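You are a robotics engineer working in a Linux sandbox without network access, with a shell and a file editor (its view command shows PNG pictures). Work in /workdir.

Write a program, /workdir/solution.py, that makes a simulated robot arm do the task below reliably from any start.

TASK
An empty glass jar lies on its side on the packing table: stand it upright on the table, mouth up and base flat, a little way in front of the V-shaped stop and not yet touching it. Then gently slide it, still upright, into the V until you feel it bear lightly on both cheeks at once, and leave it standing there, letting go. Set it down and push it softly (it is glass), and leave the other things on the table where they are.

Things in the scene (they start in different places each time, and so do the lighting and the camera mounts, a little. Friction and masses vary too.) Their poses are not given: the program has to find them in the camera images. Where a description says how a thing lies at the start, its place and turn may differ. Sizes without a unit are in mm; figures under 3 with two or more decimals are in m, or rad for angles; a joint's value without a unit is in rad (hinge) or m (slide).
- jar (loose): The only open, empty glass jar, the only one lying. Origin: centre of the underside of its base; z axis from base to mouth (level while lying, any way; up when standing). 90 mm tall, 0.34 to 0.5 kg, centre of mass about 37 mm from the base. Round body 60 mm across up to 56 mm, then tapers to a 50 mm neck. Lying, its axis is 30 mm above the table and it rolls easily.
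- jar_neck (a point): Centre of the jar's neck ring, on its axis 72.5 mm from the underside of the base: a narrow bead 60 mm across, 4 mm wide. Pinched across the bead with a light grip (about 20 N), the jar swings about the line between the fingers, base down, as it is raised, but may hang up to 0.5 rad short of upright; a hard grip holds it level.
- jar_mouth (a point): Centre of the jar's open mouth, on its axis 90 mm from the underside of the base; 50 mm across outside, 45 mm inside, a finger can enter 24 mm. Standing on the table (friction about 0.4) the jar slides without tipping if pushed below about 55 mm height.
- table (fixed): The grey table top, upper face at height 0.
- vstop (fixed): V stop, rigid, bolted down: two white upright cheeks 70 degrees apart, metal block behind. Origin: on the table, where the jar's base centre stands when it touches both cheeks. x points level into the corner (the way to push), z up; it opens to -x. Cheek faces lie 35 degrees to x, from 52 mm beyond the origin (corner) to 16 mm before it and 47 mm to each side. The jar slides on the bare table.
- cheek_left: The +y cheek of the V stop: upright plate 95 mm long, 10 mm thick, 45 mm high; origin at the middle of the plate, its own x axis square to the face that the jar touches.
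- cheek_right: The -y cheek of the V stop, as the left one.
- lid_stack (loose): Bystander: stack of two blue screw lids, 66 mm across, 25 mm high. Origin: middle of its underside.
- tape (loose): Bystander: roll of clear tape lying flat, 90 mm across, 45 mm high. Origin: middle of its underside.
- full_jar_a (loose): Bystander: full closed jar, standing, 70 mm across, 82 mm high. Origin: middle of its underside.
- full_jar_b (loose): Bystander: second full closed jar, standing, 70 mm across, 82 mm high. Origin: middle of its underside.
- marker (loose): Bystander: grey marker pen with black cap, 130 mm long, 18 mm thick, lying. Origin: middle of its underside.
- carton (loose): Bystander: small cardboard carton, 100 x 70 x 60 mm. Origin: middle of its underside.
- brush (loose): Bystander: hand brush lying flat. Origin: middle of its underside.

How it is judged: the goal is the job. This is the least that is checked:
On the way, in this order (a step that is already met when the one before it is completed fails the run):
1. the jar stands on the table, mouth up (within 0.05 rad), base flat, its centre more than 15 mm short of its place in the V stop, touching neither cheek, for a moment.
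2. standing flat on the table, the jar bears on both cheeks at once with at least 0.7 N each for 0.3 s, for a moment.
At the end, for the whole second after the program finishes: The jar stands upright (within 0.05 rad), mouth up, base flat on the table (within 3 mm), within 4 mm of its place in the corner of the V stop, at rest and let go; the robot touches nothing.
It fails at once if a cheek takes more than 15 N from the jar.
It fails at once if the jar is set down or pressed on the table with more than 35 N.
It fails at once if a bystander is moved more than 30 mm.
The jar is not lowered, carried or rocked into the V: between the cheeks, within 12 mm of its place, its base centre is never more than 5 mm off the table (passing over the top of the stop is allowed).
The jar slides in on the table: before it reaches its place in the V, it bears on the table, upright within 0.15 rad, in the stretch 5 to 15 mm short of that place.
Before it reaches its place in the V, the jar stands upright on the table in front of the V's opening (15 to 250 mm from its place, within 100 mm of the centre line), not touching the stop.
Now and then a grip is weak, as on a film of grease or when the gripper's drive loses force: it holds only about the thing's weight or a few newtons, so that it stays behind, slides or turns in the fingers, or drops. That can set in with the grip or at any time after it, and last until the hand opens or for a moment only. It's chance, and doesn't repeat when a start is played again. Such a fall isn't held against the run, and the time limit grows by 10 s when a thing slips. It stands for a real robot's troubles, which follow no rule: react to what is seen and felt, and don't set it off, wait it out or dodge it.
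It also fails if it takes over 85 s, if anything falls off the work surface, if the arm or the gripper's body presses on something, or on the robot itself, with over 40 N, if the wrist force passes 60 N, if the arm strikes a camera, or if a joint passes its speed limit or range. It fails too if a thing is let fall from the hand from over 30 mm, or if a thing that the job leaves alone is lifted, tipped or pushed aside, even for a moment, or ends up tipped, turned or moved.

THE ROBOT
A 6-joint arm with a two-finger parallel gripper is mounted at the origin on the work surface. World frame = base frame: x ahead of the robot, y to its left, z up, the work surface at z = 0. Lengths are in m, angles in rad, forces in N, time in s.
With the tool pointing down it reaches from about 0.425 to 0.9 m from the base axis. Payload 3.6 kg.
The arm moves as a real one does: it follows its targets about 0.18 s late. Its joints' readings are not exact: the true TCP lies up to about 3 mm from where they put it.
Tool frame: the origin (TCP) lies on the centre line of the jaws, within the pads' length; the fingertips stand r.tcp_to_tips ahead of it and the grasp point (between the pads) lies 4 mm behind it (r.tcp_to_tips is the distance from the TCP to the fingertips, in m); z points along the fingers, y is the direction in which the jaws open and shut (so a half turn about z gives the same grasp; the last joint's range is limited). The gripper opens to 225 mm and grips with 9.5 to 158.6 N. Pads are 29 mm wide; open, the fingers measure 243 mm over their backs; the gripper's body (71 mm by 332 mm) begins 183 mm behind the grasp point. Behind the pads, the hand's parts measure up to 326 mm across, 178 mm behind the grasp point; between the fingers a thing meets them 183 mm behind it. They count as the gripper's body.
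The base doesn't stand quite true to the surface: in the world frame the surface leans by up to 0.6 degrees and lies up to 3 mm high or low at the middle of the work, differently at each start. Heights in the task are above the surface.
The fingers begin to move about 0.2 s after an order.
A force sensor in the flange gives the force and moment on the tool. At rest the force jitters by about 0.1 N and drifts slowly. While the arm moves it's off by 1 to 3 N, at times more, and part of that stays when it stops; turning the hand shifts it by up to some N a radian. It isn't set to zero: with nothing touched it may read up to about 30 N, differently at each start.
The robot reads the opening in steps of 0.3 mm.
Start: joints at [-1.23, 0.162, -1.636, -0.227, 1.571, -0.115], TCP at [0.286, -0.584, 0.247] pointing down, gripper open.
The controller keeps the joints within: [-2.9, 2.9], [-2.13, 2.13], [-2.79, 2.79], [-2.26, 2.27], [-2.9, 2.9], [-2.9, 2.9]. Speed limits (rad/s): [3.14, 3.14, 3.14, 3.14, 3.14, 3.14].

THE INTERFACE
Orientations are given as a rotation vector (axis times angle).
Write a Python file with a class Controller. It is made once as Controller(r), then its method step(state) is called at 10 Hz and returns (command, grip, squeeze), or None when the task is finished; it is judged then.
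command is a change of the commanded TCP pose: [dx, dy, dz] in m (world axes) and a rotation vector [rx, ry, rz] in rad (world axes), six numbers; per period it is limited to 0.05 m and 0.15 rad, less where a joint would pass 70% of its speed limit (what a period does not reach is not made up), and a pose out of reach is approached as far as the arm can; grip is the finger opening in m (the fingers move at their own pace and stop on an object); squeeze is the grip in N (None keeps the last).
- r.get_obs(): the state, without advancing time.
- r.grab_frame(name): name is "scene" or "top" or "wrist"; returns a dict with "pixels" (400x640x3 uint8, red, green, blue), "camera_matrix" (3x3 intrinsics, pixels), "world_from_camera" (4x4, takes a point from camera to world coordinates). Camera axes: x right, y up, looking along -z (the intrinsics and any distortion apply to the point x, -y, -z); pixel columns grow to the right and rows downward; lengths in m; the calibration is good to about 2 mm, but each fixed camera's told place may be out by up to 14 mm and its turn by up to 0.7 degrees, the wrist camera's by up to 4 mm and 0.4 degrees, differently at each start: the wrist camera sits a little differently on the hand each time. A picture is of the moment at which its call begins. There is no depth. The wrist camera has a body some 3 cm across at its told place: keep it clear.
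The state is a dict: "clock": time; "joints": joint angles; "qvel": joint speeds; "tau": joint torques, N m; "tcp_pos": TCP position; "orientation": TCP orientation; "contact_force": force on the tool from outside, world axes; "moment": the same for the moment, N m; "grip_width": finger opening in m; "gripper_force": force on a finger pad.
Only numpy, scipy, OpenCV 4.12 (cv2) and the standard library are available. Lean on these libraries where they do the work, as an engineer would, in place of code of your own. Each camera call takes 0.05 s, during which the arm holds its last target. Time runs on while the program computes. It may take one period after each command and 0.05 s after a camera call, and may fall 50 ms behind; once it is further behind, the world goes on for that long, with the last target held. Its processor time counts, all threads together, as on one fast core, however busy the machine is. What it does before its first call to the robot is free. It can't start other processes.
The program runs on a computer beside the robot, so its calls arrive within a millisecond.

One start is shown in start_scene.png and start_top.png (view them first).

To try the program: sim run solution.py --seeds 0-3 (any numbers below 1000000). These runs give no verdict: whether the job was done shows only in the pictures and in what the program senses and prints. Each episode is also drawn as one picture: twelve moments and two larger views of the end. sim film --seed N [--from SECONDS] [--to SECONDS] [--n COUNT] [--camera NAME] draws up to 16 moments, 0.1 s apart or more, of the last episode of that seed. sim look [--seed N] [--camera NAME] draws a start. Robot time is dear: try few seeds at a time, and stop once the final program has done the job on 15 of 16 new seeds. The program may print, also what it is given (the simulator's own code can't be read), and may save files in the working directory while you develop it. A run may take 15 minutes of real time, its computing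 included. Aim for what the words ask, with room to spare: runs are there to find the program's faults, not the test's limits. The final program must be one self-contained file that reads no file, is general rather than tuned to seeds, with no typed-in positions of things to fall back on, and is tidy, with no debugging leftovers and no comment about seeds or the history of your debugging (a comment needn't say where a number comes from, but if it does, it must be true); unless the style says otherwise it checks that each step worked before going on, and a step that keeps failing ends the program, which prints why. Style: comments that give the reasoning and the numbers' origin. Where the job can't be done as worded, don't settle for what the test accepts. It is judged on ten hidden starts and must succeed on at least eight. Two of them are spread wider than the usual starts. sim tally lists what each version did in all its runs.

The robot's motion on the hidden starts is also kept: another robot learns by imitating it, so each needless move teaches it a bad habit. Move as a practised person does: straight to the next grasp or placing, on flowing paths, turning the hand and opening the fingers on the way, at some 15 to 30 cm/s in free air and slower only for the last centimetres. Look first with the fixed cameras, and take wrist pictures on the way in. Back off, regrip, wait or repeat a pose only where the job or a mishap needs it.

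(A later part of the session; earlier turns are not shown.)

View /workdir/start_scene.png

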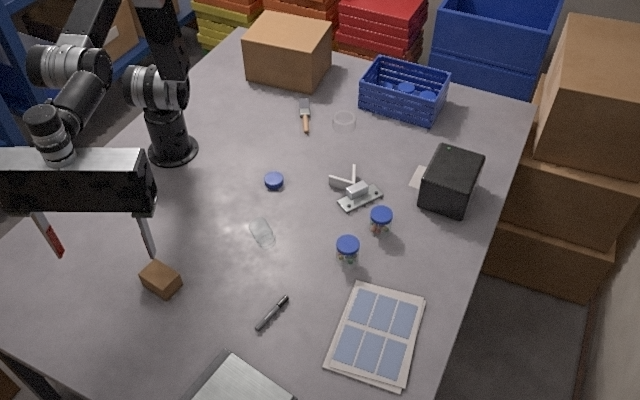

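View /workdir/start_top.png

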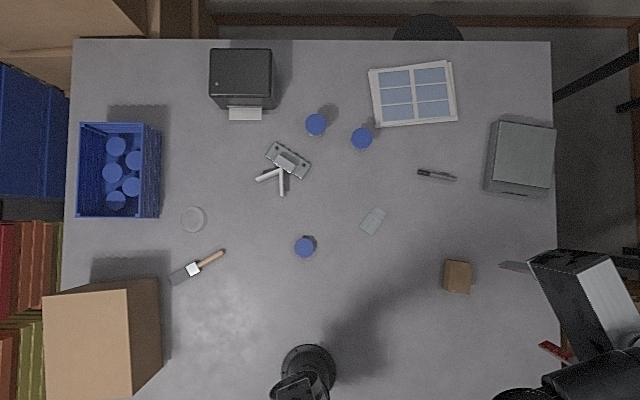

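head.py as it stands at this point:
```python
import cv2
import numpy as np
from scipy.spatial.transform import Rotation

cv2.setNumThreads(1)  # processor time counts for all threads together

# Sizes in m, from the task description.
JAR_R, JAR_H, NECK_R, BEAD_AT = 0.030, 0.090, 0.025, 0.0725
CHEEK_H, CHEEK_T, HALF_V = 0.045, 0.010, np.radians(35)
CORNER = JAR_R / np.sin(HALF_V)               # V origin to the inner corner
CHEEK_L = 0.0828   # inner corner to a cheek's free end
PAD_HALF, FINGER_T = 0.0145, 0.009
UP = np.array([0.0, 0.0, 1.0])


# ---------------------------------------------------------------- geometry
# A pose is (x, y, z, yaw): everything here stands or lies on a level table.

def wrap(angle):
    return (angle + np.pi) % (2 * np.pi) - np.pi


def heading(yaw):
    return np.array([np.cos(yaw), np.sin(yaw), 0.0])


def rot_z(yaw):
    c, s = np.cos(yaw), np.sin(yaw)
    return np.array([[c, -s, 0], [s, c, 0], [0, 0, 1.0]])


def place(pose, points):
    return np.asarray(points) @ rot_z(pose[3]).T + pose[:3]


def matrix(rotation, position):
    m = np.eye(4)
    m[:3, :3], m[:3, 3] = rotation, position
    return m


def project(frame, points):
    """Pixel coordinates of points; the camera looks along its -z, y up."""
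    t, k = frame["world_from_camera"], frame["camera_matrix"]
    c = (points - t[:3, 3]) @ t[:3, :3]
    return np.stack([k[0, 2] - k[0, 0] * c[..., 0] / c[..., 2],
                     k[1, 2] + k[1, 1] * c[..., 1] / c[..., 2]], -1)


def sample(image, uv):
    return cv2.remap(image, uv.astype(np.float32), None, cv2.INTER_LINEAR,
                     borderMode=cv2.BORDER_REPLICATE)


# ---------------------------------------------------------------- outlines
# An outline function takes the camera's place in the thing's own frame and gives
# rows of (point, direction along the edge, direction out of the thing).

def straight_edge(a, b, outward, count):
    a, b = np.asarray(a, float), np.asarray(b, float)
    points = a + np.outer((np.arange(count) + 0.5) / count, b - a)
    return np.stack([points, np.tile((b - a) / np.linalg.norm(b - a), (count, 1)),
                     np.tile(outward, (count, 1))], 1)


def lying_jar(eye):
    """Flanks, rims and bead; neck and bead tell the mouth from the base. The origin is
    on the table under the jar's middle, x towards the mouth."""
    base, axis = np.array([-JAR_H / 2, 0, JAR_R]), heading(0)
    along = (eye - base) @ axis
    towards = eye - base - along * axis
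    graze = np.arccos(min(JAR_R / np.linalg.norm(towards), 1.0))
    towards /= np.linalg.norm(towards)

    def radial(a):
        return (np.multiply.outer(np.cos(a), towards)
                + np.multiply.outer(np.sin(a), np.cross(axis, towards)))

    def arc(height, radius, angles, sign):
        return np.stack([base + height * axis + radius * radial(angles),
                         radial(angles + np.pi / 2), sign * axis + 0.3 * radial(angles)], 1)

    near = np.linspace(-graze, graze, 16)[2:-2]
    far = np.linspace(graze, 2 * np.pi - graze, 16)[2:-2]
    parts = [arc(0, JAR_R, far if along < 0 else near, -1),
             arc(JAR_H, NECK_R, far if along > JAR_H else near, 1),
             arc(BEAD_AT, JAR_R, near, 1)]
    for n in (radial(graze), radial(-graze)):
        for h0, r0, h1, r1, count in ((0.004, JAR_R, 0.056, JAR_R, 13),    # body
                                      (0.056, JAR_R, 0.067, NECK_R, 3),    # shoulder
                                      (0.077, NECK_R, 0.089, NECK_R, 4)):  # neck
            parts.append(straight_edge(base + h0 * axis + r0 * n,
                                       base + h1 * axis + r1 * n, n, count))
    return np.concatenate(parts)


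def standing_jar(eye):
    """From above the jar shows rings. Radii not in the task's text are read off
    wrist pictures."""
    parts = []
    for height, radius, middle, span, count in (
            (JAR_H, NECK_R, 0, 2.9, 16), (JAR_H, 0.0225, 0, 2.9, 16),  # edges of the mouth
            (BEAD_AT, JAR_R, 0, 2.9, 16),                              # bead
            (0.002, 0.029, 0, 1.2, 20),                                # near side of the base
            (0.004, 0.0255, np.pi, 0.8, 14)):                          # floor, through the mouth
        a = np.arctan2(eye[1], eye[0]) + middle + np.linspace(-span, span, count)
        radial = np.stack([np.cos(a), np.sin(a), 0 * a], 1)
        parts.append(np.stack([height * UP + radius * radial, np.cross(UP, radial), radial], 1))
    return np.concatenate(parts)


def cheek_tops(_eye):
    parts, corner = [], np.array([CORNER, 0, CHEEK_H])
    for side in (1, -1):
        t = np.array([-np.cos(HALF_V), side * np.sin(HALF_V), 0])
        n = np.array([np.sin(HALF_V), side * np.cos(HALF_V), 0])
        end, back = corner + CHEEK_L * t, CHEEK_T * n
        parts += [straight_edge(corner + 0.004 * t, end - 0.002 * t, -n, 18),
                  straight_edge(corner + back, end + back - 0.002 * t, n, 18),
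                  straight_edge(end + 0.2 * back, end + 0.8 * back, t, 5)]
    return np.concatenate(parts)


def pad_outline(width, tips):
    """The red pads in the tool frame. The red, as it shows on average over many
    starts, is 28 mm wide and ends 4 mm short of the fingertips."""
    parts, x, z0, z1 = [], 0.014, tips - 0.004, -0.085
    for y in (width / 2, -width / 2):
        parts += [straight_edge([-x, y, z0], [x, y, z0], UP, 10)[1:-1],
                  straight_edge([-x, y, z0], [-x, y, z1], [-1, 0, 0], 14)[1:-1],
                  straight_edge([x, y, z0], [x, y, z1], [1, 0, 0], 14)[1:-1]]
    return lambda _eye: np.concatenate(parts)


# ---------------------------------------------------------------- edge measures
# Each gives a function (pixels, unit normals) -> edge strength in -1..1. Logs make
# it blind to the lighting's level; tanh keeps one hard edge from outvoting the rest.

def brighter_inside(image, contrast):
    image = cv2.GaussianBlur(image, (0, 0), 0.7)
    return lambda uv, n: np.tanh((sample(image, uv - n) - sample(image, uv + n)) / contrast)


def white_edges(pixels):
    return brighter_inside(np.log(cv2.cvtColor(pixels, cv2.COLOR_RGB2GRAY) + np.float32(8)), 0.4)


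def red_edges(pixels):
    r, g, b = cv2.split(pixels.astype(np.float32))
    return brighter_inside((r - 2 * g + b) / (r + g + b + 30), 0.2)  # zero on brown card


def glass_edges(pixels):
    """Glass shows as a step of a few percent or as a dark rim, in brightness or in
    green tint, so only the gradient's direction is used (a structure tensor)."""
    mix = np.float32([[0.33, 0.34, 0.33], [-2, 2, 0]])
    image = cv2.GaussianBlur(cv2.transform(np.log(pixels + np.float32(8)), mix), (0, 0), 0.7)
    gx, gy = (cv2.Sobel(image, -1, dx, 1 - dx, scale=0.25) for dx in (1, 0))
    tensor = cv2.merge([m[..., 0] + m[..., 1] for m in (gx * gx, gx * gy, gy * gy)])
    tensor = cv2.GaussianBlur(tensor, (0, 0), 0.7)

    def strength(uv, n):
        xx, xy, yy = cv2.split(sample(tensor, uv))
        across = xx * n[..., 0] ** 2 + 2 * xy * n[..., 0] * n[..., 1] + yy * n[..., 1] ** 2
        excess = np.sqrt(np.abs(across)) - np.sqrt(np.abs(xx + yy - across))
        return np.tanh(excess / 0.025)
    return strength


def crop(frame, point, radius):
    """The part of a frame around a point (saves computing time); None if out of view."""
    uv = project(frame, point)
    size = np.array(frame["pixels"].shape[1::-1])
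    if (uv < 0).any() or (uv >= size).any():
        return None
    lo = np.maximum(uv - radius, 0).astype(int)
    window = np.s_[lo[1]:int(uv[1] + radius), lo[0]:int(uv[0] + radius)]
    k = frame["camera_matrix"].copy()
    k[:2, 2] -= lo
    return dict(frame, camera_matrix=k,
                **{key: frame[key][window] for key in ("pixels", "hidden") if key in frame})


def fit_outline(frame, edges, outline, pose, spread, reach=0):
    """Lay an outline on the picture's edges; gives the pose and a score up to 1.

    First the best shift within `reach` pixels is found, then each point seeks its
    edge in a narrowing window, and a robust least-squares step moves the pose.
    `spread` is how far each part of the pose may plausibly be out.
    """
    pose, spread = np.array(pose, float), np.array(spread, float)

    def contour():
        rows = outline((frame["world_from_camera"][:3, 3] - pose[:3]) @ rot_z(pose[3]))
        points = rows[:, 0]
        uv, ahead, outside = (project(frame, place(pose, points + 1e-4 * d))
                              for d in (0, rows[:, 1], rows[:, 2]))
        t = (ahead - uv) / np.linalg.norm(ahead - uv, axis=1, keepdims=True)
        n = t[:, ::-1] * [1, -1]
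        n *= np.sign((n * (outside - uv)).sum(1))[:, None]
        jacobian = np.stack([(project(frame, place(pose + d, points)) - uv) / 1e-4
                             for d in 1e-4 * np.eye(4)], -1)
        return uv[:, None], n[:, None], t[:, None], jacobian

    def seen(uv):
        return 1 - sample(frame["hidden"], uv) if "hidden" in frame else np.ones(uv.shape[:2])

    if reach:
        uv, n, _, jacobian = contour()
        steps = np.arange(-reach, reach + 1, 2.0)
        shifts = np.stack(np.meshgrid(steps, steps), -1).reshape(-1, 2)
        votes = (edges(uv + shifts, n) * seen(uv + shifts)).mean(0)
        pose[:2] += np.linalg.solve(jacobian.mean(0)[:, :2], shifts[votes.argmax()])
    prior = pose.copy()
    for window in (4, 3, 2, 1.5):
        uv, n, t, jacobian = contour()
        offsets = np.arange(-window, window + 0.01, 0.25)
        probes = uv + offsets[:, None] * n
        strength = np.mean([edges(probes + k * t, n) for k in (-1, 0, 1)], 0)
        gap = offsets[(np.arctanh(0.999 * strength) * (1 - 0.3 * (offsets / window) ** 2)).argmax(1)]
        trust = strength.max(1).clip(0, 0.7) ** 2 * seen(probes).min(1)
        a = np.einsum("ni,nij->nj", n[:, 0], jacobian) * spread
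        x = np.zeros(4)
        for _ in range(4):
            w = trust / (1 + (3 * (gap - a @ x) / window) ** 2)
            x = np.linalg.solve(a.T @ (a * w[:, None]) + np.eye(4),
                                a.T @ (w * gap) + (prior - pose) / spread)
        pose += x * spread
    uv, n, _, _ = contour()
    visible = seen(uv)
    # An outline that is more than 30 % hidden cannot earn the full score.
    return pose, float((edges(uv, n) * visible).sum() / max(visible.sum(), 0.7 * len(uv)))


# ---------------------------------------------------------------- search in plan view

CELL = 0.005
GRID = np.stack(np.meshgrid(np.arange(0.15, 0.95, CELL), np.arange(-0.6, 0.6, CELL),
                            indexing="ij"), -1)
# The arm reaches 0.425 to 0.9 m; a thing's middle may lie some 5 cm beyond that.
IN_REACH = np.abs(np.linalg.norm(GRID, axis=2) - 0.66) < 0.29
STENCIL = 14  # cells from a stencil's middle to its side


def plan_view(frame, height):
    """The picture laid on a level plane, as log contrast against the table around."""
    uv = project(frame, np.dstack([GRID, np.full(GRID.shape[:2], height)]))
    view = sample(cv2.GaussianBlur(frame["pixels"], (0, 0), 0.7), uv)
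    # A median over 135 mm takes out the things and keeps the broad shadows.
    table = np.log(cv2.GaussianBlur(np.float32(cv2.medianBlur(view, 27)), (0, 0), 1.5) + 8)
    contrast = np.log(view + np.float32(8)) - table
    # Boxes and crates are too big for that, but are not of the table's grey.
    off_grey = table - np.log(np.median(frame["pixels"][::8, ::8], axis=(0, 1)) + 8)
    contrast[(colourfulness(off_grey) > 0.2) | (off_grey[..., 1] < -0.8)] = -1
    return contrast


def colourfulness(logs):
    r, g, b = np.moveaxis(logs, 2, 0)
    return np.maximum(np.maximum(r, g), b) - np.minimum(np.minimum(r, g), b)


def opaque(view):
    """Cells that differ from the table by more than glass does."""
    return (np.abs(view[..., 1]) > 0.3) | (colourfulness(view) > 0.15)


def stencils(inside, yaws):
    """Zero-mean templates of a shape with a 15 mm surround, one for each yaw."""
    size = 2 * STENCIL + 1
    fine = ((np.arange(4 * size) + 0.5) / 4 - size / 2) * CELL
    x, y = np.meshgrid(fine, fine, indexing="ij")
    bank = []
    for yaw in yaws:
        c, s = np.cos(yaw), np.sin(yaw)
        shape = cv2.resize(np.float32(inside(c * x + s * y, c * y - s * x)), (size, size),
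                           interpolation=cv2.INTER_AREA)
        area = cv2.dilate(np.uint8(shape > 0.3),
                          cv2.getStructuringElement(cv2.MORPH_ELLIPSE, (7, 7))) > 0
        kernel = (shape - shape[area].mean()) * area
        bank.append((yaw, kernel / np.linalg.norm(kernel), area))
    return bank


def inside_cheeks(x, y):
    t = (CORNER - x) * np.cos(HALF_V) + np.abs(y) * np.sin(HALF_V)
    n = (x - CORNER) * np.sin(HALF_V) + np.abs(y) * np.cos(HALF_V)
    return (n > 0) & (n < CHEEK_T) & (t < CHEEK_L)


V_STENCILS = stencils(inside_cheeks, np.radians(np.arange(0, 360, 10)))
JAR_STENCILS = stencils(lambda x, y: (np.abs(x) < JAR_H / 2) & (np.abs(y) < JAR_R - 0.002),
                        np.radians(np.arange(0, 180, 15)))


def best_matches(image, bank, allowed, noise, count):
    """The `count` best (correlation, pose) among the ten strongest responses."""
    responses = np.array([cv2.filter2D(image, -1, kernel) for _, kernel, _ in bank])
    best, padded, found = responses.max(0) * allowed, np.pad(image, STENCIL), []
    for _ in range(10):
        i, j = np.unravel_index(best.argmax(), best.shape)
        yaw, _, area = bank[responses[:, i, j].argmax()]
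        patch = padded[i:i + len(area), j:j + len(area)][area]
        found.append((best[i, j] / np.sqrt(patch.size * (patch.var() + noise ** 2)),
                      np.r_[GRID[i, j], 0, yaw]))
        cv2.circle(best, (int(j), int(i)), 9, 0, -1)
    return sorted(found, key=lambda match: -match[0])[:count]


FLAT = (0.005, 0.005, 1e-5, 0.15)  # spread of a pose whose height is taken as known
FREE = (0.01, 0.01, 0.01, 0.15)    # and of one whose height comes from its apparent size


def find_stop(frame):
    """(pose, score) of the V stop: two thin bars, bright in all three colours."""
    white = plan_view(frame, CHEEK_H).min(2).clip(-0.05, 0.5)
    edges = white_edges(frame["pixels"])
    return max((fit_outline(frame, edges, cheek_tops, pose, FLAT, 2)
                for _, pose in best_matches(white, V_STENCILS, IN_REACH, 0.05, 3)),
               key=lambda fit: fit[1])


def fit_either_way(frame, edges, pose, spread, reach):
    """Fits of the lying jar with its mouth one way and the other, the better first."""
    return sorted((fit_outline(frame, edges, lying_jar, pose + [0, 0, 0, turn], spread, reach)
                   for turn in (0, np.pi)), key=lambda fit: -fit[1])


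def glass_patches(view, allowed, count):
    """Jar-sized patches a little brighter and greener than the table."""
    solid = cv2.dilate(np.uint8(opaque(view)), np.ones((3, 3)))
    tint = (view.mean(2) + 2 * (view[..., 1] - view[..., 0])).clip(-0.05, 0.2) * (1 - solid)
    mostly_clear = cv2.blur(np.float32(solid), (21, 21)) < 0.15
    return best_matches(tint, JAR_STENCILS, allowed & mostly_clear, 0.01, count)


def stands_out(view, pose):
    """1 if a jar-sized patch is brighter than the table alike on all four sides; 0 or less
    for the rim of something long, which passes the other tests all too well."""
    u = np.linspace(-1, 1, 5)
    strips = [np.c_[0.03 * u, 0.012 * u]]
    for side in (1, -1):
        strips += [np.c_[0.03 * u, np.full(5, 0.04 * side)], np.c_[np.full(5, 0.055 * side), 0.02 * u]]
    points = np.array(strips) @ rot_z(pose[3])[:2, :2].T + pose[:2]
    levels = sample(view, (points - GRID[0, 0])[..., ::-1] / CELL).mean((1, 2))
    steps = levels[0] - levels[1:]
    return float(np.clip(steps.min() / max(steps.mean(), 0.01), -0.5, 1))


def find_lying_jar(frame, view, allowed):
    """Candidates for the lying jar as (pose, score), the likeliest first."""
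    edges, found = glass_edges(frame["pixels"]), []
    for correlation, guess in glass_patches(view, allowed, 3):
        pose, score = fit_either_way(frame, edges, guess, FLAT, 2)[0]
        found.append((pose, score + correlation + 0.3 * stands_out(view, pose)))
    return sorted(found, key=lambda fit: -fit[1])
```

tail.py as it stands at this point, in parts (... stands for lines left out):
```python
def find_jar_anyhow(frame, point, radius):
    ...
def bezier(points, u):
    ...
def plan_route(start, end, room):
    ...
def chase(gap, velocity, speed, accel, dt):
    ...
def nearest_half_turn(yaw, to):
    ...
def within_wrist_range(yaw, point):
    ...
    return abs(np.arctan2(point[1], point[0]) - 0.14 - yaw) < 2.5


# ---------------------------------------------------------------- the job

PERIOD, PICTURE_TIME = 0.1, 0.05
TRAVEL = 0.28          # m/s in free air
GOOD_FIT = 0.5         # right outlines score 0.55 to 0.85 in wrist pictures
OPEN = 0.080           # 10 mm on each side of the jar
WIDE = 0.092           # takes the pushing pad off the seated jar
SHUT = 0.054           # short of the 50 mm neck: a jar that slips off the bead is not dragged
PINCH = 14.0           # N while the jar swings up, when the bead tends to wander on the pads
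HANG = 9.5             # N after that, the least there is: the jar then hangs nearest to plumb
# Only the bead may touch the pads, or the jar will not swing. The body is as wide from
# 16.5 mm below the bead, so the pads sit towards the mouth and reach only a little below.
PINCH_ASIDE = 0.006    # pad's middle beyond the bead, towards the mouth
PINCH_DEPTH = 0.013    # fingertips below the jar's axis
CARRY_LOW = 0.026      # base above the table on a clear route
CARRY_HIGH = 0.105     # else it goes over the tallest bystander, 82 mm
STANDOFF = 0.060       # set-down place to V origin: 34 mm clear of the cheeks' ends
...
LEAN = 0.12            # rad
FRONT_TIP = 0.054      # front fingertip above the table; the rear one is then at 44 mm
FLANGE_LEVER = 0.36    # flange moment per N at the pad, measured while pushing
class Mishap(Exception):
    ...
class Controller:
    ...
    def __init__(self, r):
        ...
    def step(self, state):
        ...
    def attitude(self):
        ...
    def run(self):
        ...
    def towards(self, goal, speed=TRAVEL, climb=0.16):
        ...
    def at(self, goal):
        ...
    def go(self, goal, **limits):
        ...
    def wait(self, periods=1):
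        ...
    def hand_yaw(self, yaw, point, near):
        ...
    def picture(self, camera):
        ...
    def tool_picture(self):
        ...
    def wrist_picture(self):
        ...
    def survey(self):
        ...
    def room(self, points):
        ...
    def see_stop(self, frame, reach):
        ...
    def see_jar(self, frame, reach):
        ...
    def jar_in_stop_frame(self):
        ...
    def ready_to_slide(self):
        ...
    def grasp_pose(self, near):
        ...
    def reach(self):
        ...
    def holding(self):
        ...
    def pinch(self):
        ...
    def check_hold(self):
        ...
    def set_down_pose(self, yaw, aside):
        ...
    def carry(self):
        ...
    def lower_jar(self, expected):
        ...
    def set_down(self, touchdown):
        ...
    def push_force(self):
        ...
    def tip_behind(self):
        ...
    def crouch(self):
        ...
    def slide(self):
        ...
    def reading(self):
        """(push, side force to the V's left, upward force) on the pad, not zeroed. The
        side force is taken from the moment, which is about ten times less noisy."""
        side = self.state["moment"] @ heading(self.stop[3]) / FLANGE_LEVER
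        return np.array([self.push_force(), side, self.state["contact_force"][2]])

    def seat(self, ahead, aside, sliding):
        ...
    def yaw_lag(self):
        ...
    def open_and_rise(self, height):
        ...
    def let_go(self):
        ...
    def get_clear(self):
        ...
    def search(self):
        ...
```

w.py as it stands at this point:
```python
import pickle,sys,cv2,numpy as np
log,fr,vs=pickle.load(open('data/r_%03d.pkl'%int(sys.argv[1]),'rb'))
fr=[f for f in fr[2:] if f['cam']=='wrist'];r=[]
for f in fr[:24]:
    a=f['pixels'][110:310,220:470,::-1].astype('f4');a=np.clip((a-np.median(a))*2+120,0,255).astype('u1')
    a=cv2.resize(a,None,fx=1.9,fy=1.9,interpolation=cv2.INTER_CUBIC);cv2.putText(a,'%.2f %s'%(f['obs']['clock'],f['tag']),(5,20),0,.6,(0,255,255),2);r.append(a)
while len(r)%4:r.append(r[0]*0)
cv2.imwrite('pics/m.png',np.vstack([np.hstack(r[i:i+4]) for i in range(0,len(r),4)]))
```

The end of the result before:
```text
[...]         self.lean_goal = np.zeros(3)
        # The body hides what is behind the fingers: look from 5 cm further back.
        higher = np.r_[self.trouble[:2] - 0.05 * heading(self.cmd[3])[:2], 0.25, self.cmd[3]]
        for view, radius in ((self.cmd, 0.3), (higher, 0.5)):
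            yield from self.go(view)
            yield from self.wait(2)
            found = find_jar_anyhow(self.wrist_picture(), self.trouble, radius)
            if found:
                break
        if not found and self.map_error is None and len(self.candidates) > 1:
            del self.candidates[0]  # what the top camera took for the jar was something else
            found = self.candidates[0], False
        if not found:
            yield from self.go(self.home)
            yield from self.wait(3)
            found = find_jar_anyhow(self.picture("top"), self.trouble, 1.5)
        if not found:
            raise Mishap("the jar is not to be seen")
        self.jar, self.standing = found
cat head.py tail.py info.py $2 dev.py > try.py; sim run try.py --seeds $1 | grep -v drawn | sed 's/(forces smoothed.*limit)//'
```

```bash
cd /workdir; python3 - <<'E'
h=open('head.py').read()
doc='''"""Stand a lying glass jar upright and slide it into a V stop.

1. One top picture gives the jar, the stop and a map of the other things. Wrist
   pictures, taken on the way in, refine each pose by fitting its known outline.
2. The neck bead is pinched lightly and raised, so that the jar swings base down.
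3. The jar is carried low, round the other things, and set down by feel before the V.
4. The rear finger of the open hand pushes it in. The jar stands free, so it centres
   itself, and the pad's force tells when it bears on both cheeks.
5. The hand opens and rises, and a last picture confirms that the jar stayed.

Each step checks its result. After a mishap the jar is looked for again, lying or
standing, and the job goes on from there. Units are m, rad, N and s.
"""
'''
if not h.startswith('"""'): h=doc+h
h=h.replace('''CORNER = JAR_R / np.sin(HALF_V)               # V origin to the inner corner
CHEEK_L = 0.0828   # inner corner to a cheek's free end
''','''CORNER = JAR_R / np.sin(HALF_V)  # V origin to the inner corner
CHEEK_L = 0.0828                 # corner to a face's end, 16 mm before the origin and 47 mm aside
''')
open('head.py','w').write(h)
t=open('tail.py').read()
t=t.replace("which is about ten times less noisy","which is 5 to 10 times less noisy")
t=t.replace("GOOD_FIT = 0.5         # right outlines score 0.55 to 0.85 in wrist pictures\n","")
open('tail.py','w').write(t)
h=open('head.py').read()
h=h.replace('''FLAT = (0.005''','''GOOD_FIT = 0.5                     # right outlines score 0.55 to 0.85 in wrist pictures
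FLAT = (0.005''')
open('head.py','w').write(h)
E
cat head.py tail.py > solution.py; awk 'length>100{print FILENAME": "FNR": "length}' solution.py; python3 -m pyflakes solution.py; python3 -c "import solution"; sed -n 365,378p solution.py; sim run solution.py --seeds 100-103
```

```text
solution.py: 233: 101
solution.py: 357: 103
    """Candidates for the lying jar as (pose, score), the likeliest first."""
    edges, found = glass_edges(frame["pixels"]), []
    for correlation, guess in glass_patches(view, allowed, 3):
        pose, score = fit_either_way(frame, edges, guess, FLAT, 2)[0]
        found.append((pose, score + correlation + 0.3 * stands_out(view, pose)))
    return sorted(found, key=lambda fit: -fit[1])


def find_jar_anyhow(frame, point, radius):
    """(pose, standing) of the jar within `radius` of a point, or None: after a mishap it
    may stand or lie."""
    near = IN_REACH & (np.linalg.norm(GRID - point[:2], axis=2) < radius)
    edges, found = glass_edges(frame["pixels"]), []
    guesses = [guess for _, guess in glass_patches(plan_view(frame, JAR_R), near, 3)]
seed 100: ran (16.71 s, 0.11 s of it while the program computed)
  peaks (forces smoothed over 0.04 s; joint_speed as a share of its limit): {'wrist_N': 9.46, 'joint_speed': 0.52}
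  printed:
    Done: the jar stands in the V.
seed 101: ran (16.85 s, 0.1 s of it while the program computed)
  peaks (forces smoothed over 0.04 s; joint_speed as a share of its limit): {'wrist_N': 9.47, 'joint_speed': 0.32}
  printed:
    Done: the jar stands in the V.
seed 102: ran (16.21 s, 0.11 s of it while the program computed)
  peaks (forces smoothed over 0.04 s; joint_speed as a share of its limit): {'wrist_N': 10.54, 'joint_speed': 0.52}
  printed:
    Done: the jar stands in the V.
seed 103: ran (14.82 s, 0.12 s of it while the program computed)
  peaks (forces smoothed over 0.04 s; joint_speed as a share of its limit): {'wrist_N': 10.79, 'joint_speed': 0.51}
  printed:
    Done: the jar stands in the V.
seed 100 drawn, picture: /workdir/pics/film_64_100.png
seed 101 drawn, picture: /workdir/pics/film_64_101.png
seed 102 drawn, picture: /workdir/pics/film_64_102.png
seed 103 drawn, picture: /workdir/pics/film_64_103.png
4 run
```

View /workdir/pics/film_64_101.png

```bash
cd /workdir; sim run solution.py --seeds 104-107 | grep -v drawn
```

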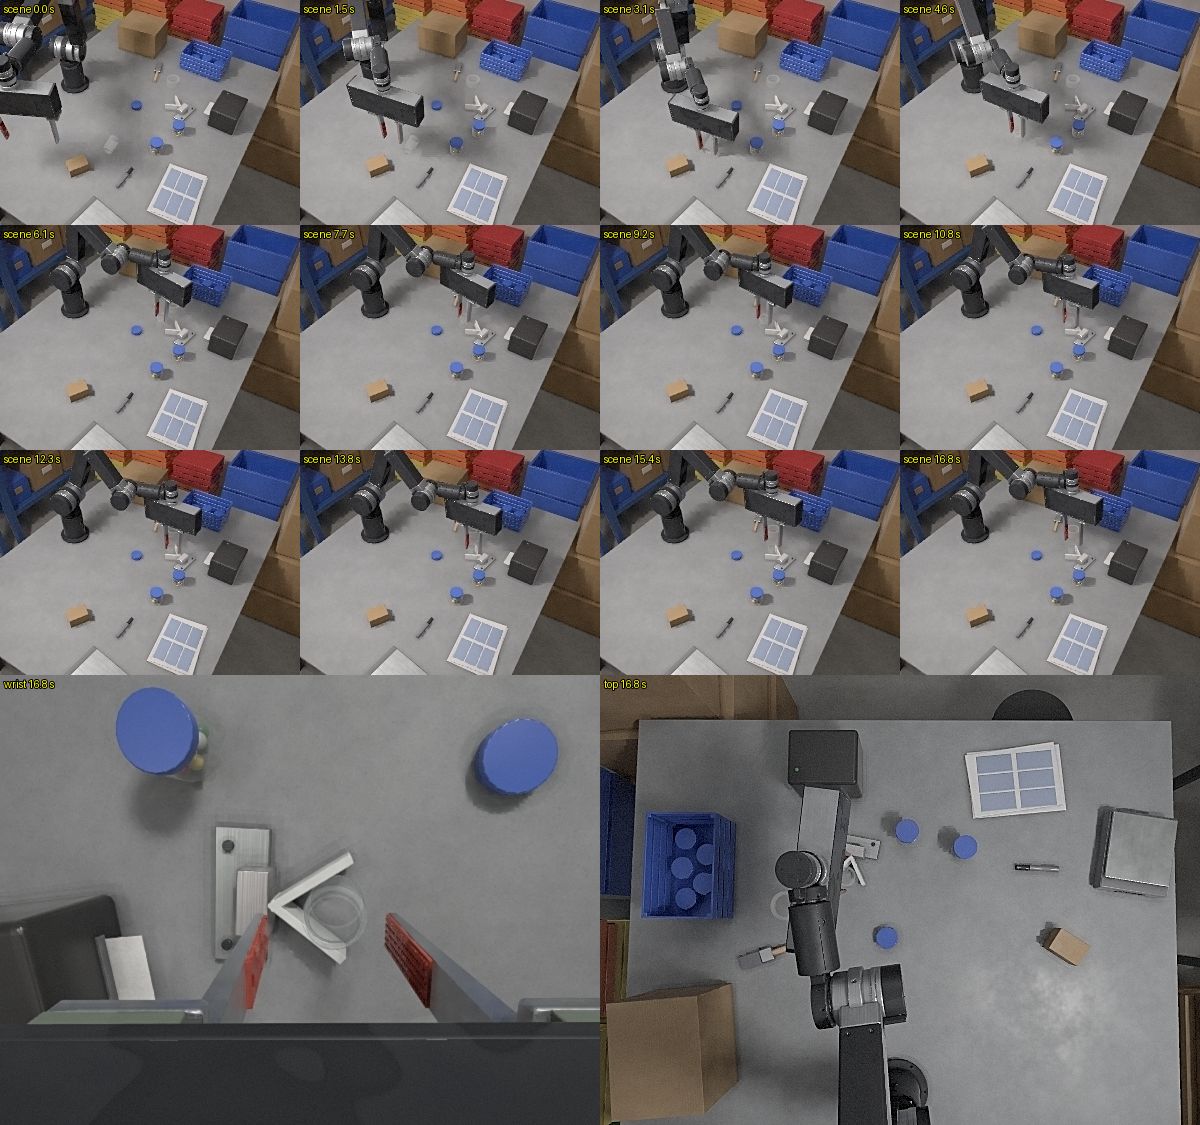

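```text
seed 104: ran (15.6 s, 0.1 s of it while the program computed)
  peaks (forces smoothed over 0.04 s; joint_speed as a share of its limit): {'wrist_N': 9.18, 'joint_speed': 0.26}
  printed:
    Done: the jar stands in the V.
seed 105: ran (15.57 s, 0.12 s of it while the program computed)
  peaks (forces smoothed over 0.04 s; joint_speed as a share of its limit): {'wrist_N': 9.35, 'joint_speed': 0.4}
  printed:
    Done: the jar stands in the V.
seed 106: ran (15.27 s, 0.07 s of it while the program computed)
  peaks (forces smoothed over 0.04 s; joint_speed as a share of its limit): {'wrist_N': 7.13, 'joint_speed': 0.52}
  printed:
    Done: the jar stands in the V.
seed 107: ran (15.72 s, 0.12 s of it while the program computed)
  peaks (forces smoothed over 0.04 s; joint_speed as a share of its limit): {'wrist_N': 10.18, 'joint_speed': 0.52}
  printed:
    Done: the jar stands in the V.
4 run
```

```bash
cd /workdir; sim run solution.py --seeds 108-111 | grep -v drawn
```

```text
seed 108: ran (16.64 s, 0.09 s of it while the program computed)
  peaks (forces smoothed over 0.04 s; joint_speed as a share of its limit): {'wrist_N': 12.14, 'joint_speed': 0.4}
  printed:
    Done: the jar stands in the V.
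seed 109: ran (16.41 s, 0.11 s of it while the program computed)
  peaks (forces smoothed over 0.04 s; joint_speed as a share of its limit): {'wrist_N': 11.11, 'joint_speed': 0.38}
  printed:
    Done: the jar stands in the V.
seed 110: ran (15.51 s, 0.11 s of it while the program computed)
  peaks (forces smoothed over 0.04 s; joint_speed as a share of its limit): {'wrist_N': 7.9, 'joint_speed': 0.4}
  printed:
    Done: the jar stands in the V.
seed 111: ran (17.5 s, 0.1 s of it while the program computed)
  peaks (forces smoothed over 0.04 s; joint_speed as a share of its limit): {'wrist_N': 11.61, 'joint_speed': 0.21}
  printed:
    Done: the jar stands in the V.
4 run
```

```bash
cd /workdir; sim run solution.py --seeds 112-115 | grep -v drawn; sim tally | tail -40; ls pics | grep -E '_1[01][0-9].png'
```

```text
seed 112: ran (17.26 s, 0.11 s of it while the program computed)
  peaks (forces smoothed over 0.04 s; joint_speed as a share of its limit): {'wrist_N': 9.88, 'joint_speed': 0.32}
  printed:
    Done: the jar stands in the V.
seed 113: ran (16.32 s, 0.12 s of it while the program computed)
  peaks (forces smoothed over 0.04 s; joint_speed as a share of its limit): {'wrist_N': 9.93, 'joint_speed': 0.49}
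  printed:
    Done: the jar stands in the V.
seed 114: ran (15.67 s, 0.12 s of it while the program computed)
  peaks (forces smoothed over 0.04 s; joint_speed as a share of its limit): {'wrist_N': 7.36, 'joint_speed': 0.51}
  printed:
    Done: the jar stands in the V.
seed 115: ran (16.7 s, 0.1 s of it while the program computed)
  peaks (forces smoothed over 0.04 s; joint_speed as a share of its limit): {'wrist_N': 10.22, 'joint_speed': 0.45}
  printed:
    Done: the jar stands in the V.
4 run
versions 1-4: 25 runs
version 5, try.py: 1 runs, on seeds 0; peak wrist force 20 N, highest fall 0 mm, largest shift of a thing to be left alone 0 mm
version 6, try.py: 3 runs, on seeds 0-2; peak wrist force 25 N, highest fall 0 mm, largest shift of a thing to be left alone 0 mm
version 7, try.py: 6 runs, on seeds 0-5; peak wrist force 12 N, highest fall 14 mm, largest shift of a thing to be left alone 0 mm
version 8, try.py: 3 runs, on seeds 0-2; peak wrist force 12 N, highest fall 0 mm, largest shift of a thing to be left alone 0 mm
version 9, try.py: 4 runs, on seeds 0-3; peak wrist force 11 N, highest fall 0 mm, largest shift of a thing to be left alone 0 mm
version 10, try.py: 8 runs, on seeds 6-13; peak wrist force 17 N, highest fall 0 mm, largest shift of a thing to be left alone 0 mm
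version 11, try.py: 1 runs, on seeds 13; peak wrist force 8 N, highest fall 0 mm, largest shift of a thing to be left alone 0 mm
version 12, try.py: 1 runs, on seeds 14; peak wrist force 17 N, highest fall 11 mm, largest shift of a thing to be left alone 0 mm
version 13, try.py: 1 runs, on seeds 15; peak wrist force 11 N, highest fall 4 mm, largest shift of a thing to be left alone 0 mm
version 14, try.py: 1 runs, on seeds 7; peak wrist force 8 N, highest fall 0 mm, largest shift of a thing to be left alone 0 mm
version 15, try.py: 6 runs, on seeds 14-19; peak wrist force 12 N, highest fall 0 mm, largest shift of a thing to be left alone 0 mm
version 16, solution.py as it stands: 16 runs, on seeds 100-115; peak wrist force 12 N, highest fall 0 mm, largest shift of a thing to be left alone 3 mm
film_64_100.png
film_64_101.png
film_64_102.png
film_64_103.png
film_68_104.png
film_68_105.png
film_68_106.png
film_68_107.png
film_72_108.png
film_72_109.png
film_72_110.png
film_72_111.png
film_76_112.png
film_76_113.png
film_76_114.png
film_76_115.png
```

```bash
cd /workdir; sim tally --help 2>&1 | head -20; sim film --help 2>&1 | head -20; python3 - <<'E'
import cv2,glob,numpy as np
fs=sorted(glob.glob('pics/film_*_1[01][0-9].png'),key=lambda f:f[-7:])
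ims=[]
for f in fs:
    im=cv2.imread(f); a=cv2.resize(im[675:,600:],(480,360),interpolation=cv2.INTER_AREA)
    cv2.putText(a,f[-7:-4],(5,350),0,0.8,(0,255,255),2); ims.append(a)
cv2.imwrite('pics/m.png',np.vstack([np.hstack(ims[i:i+4]) for i in range(0,16,4)]))
ims=[]
for f in fs:
    im=cv2.imread(f); a=im[675+100:675+330,170:430].copy()
    cv2.putText(a,f[-7:-4],(5,20),0,0.6,(0,255,255),2); ims.append(a)
cv2.imwrite('pics/m2.png',np.vstack([np.hstack(ims[i:i+4]) for i in range(0,16,4)]))
E
```

View /workdir/pics/m.png

View /workdir/pics/m2.png

```text
usage: sim tally [-h] [program]

positional arguments:
  program

options:
  -h, --help  show this help message and exit
usage: sim film [-h] [--seed SEED] [--from START] [--to STOP] [--n N]
                [--camera CAMERA]

options:
  -h, --help       show this help message and exit
  --seed SEED
  --from START
  --to STOP
  --n N
  --camera CAMERA
```

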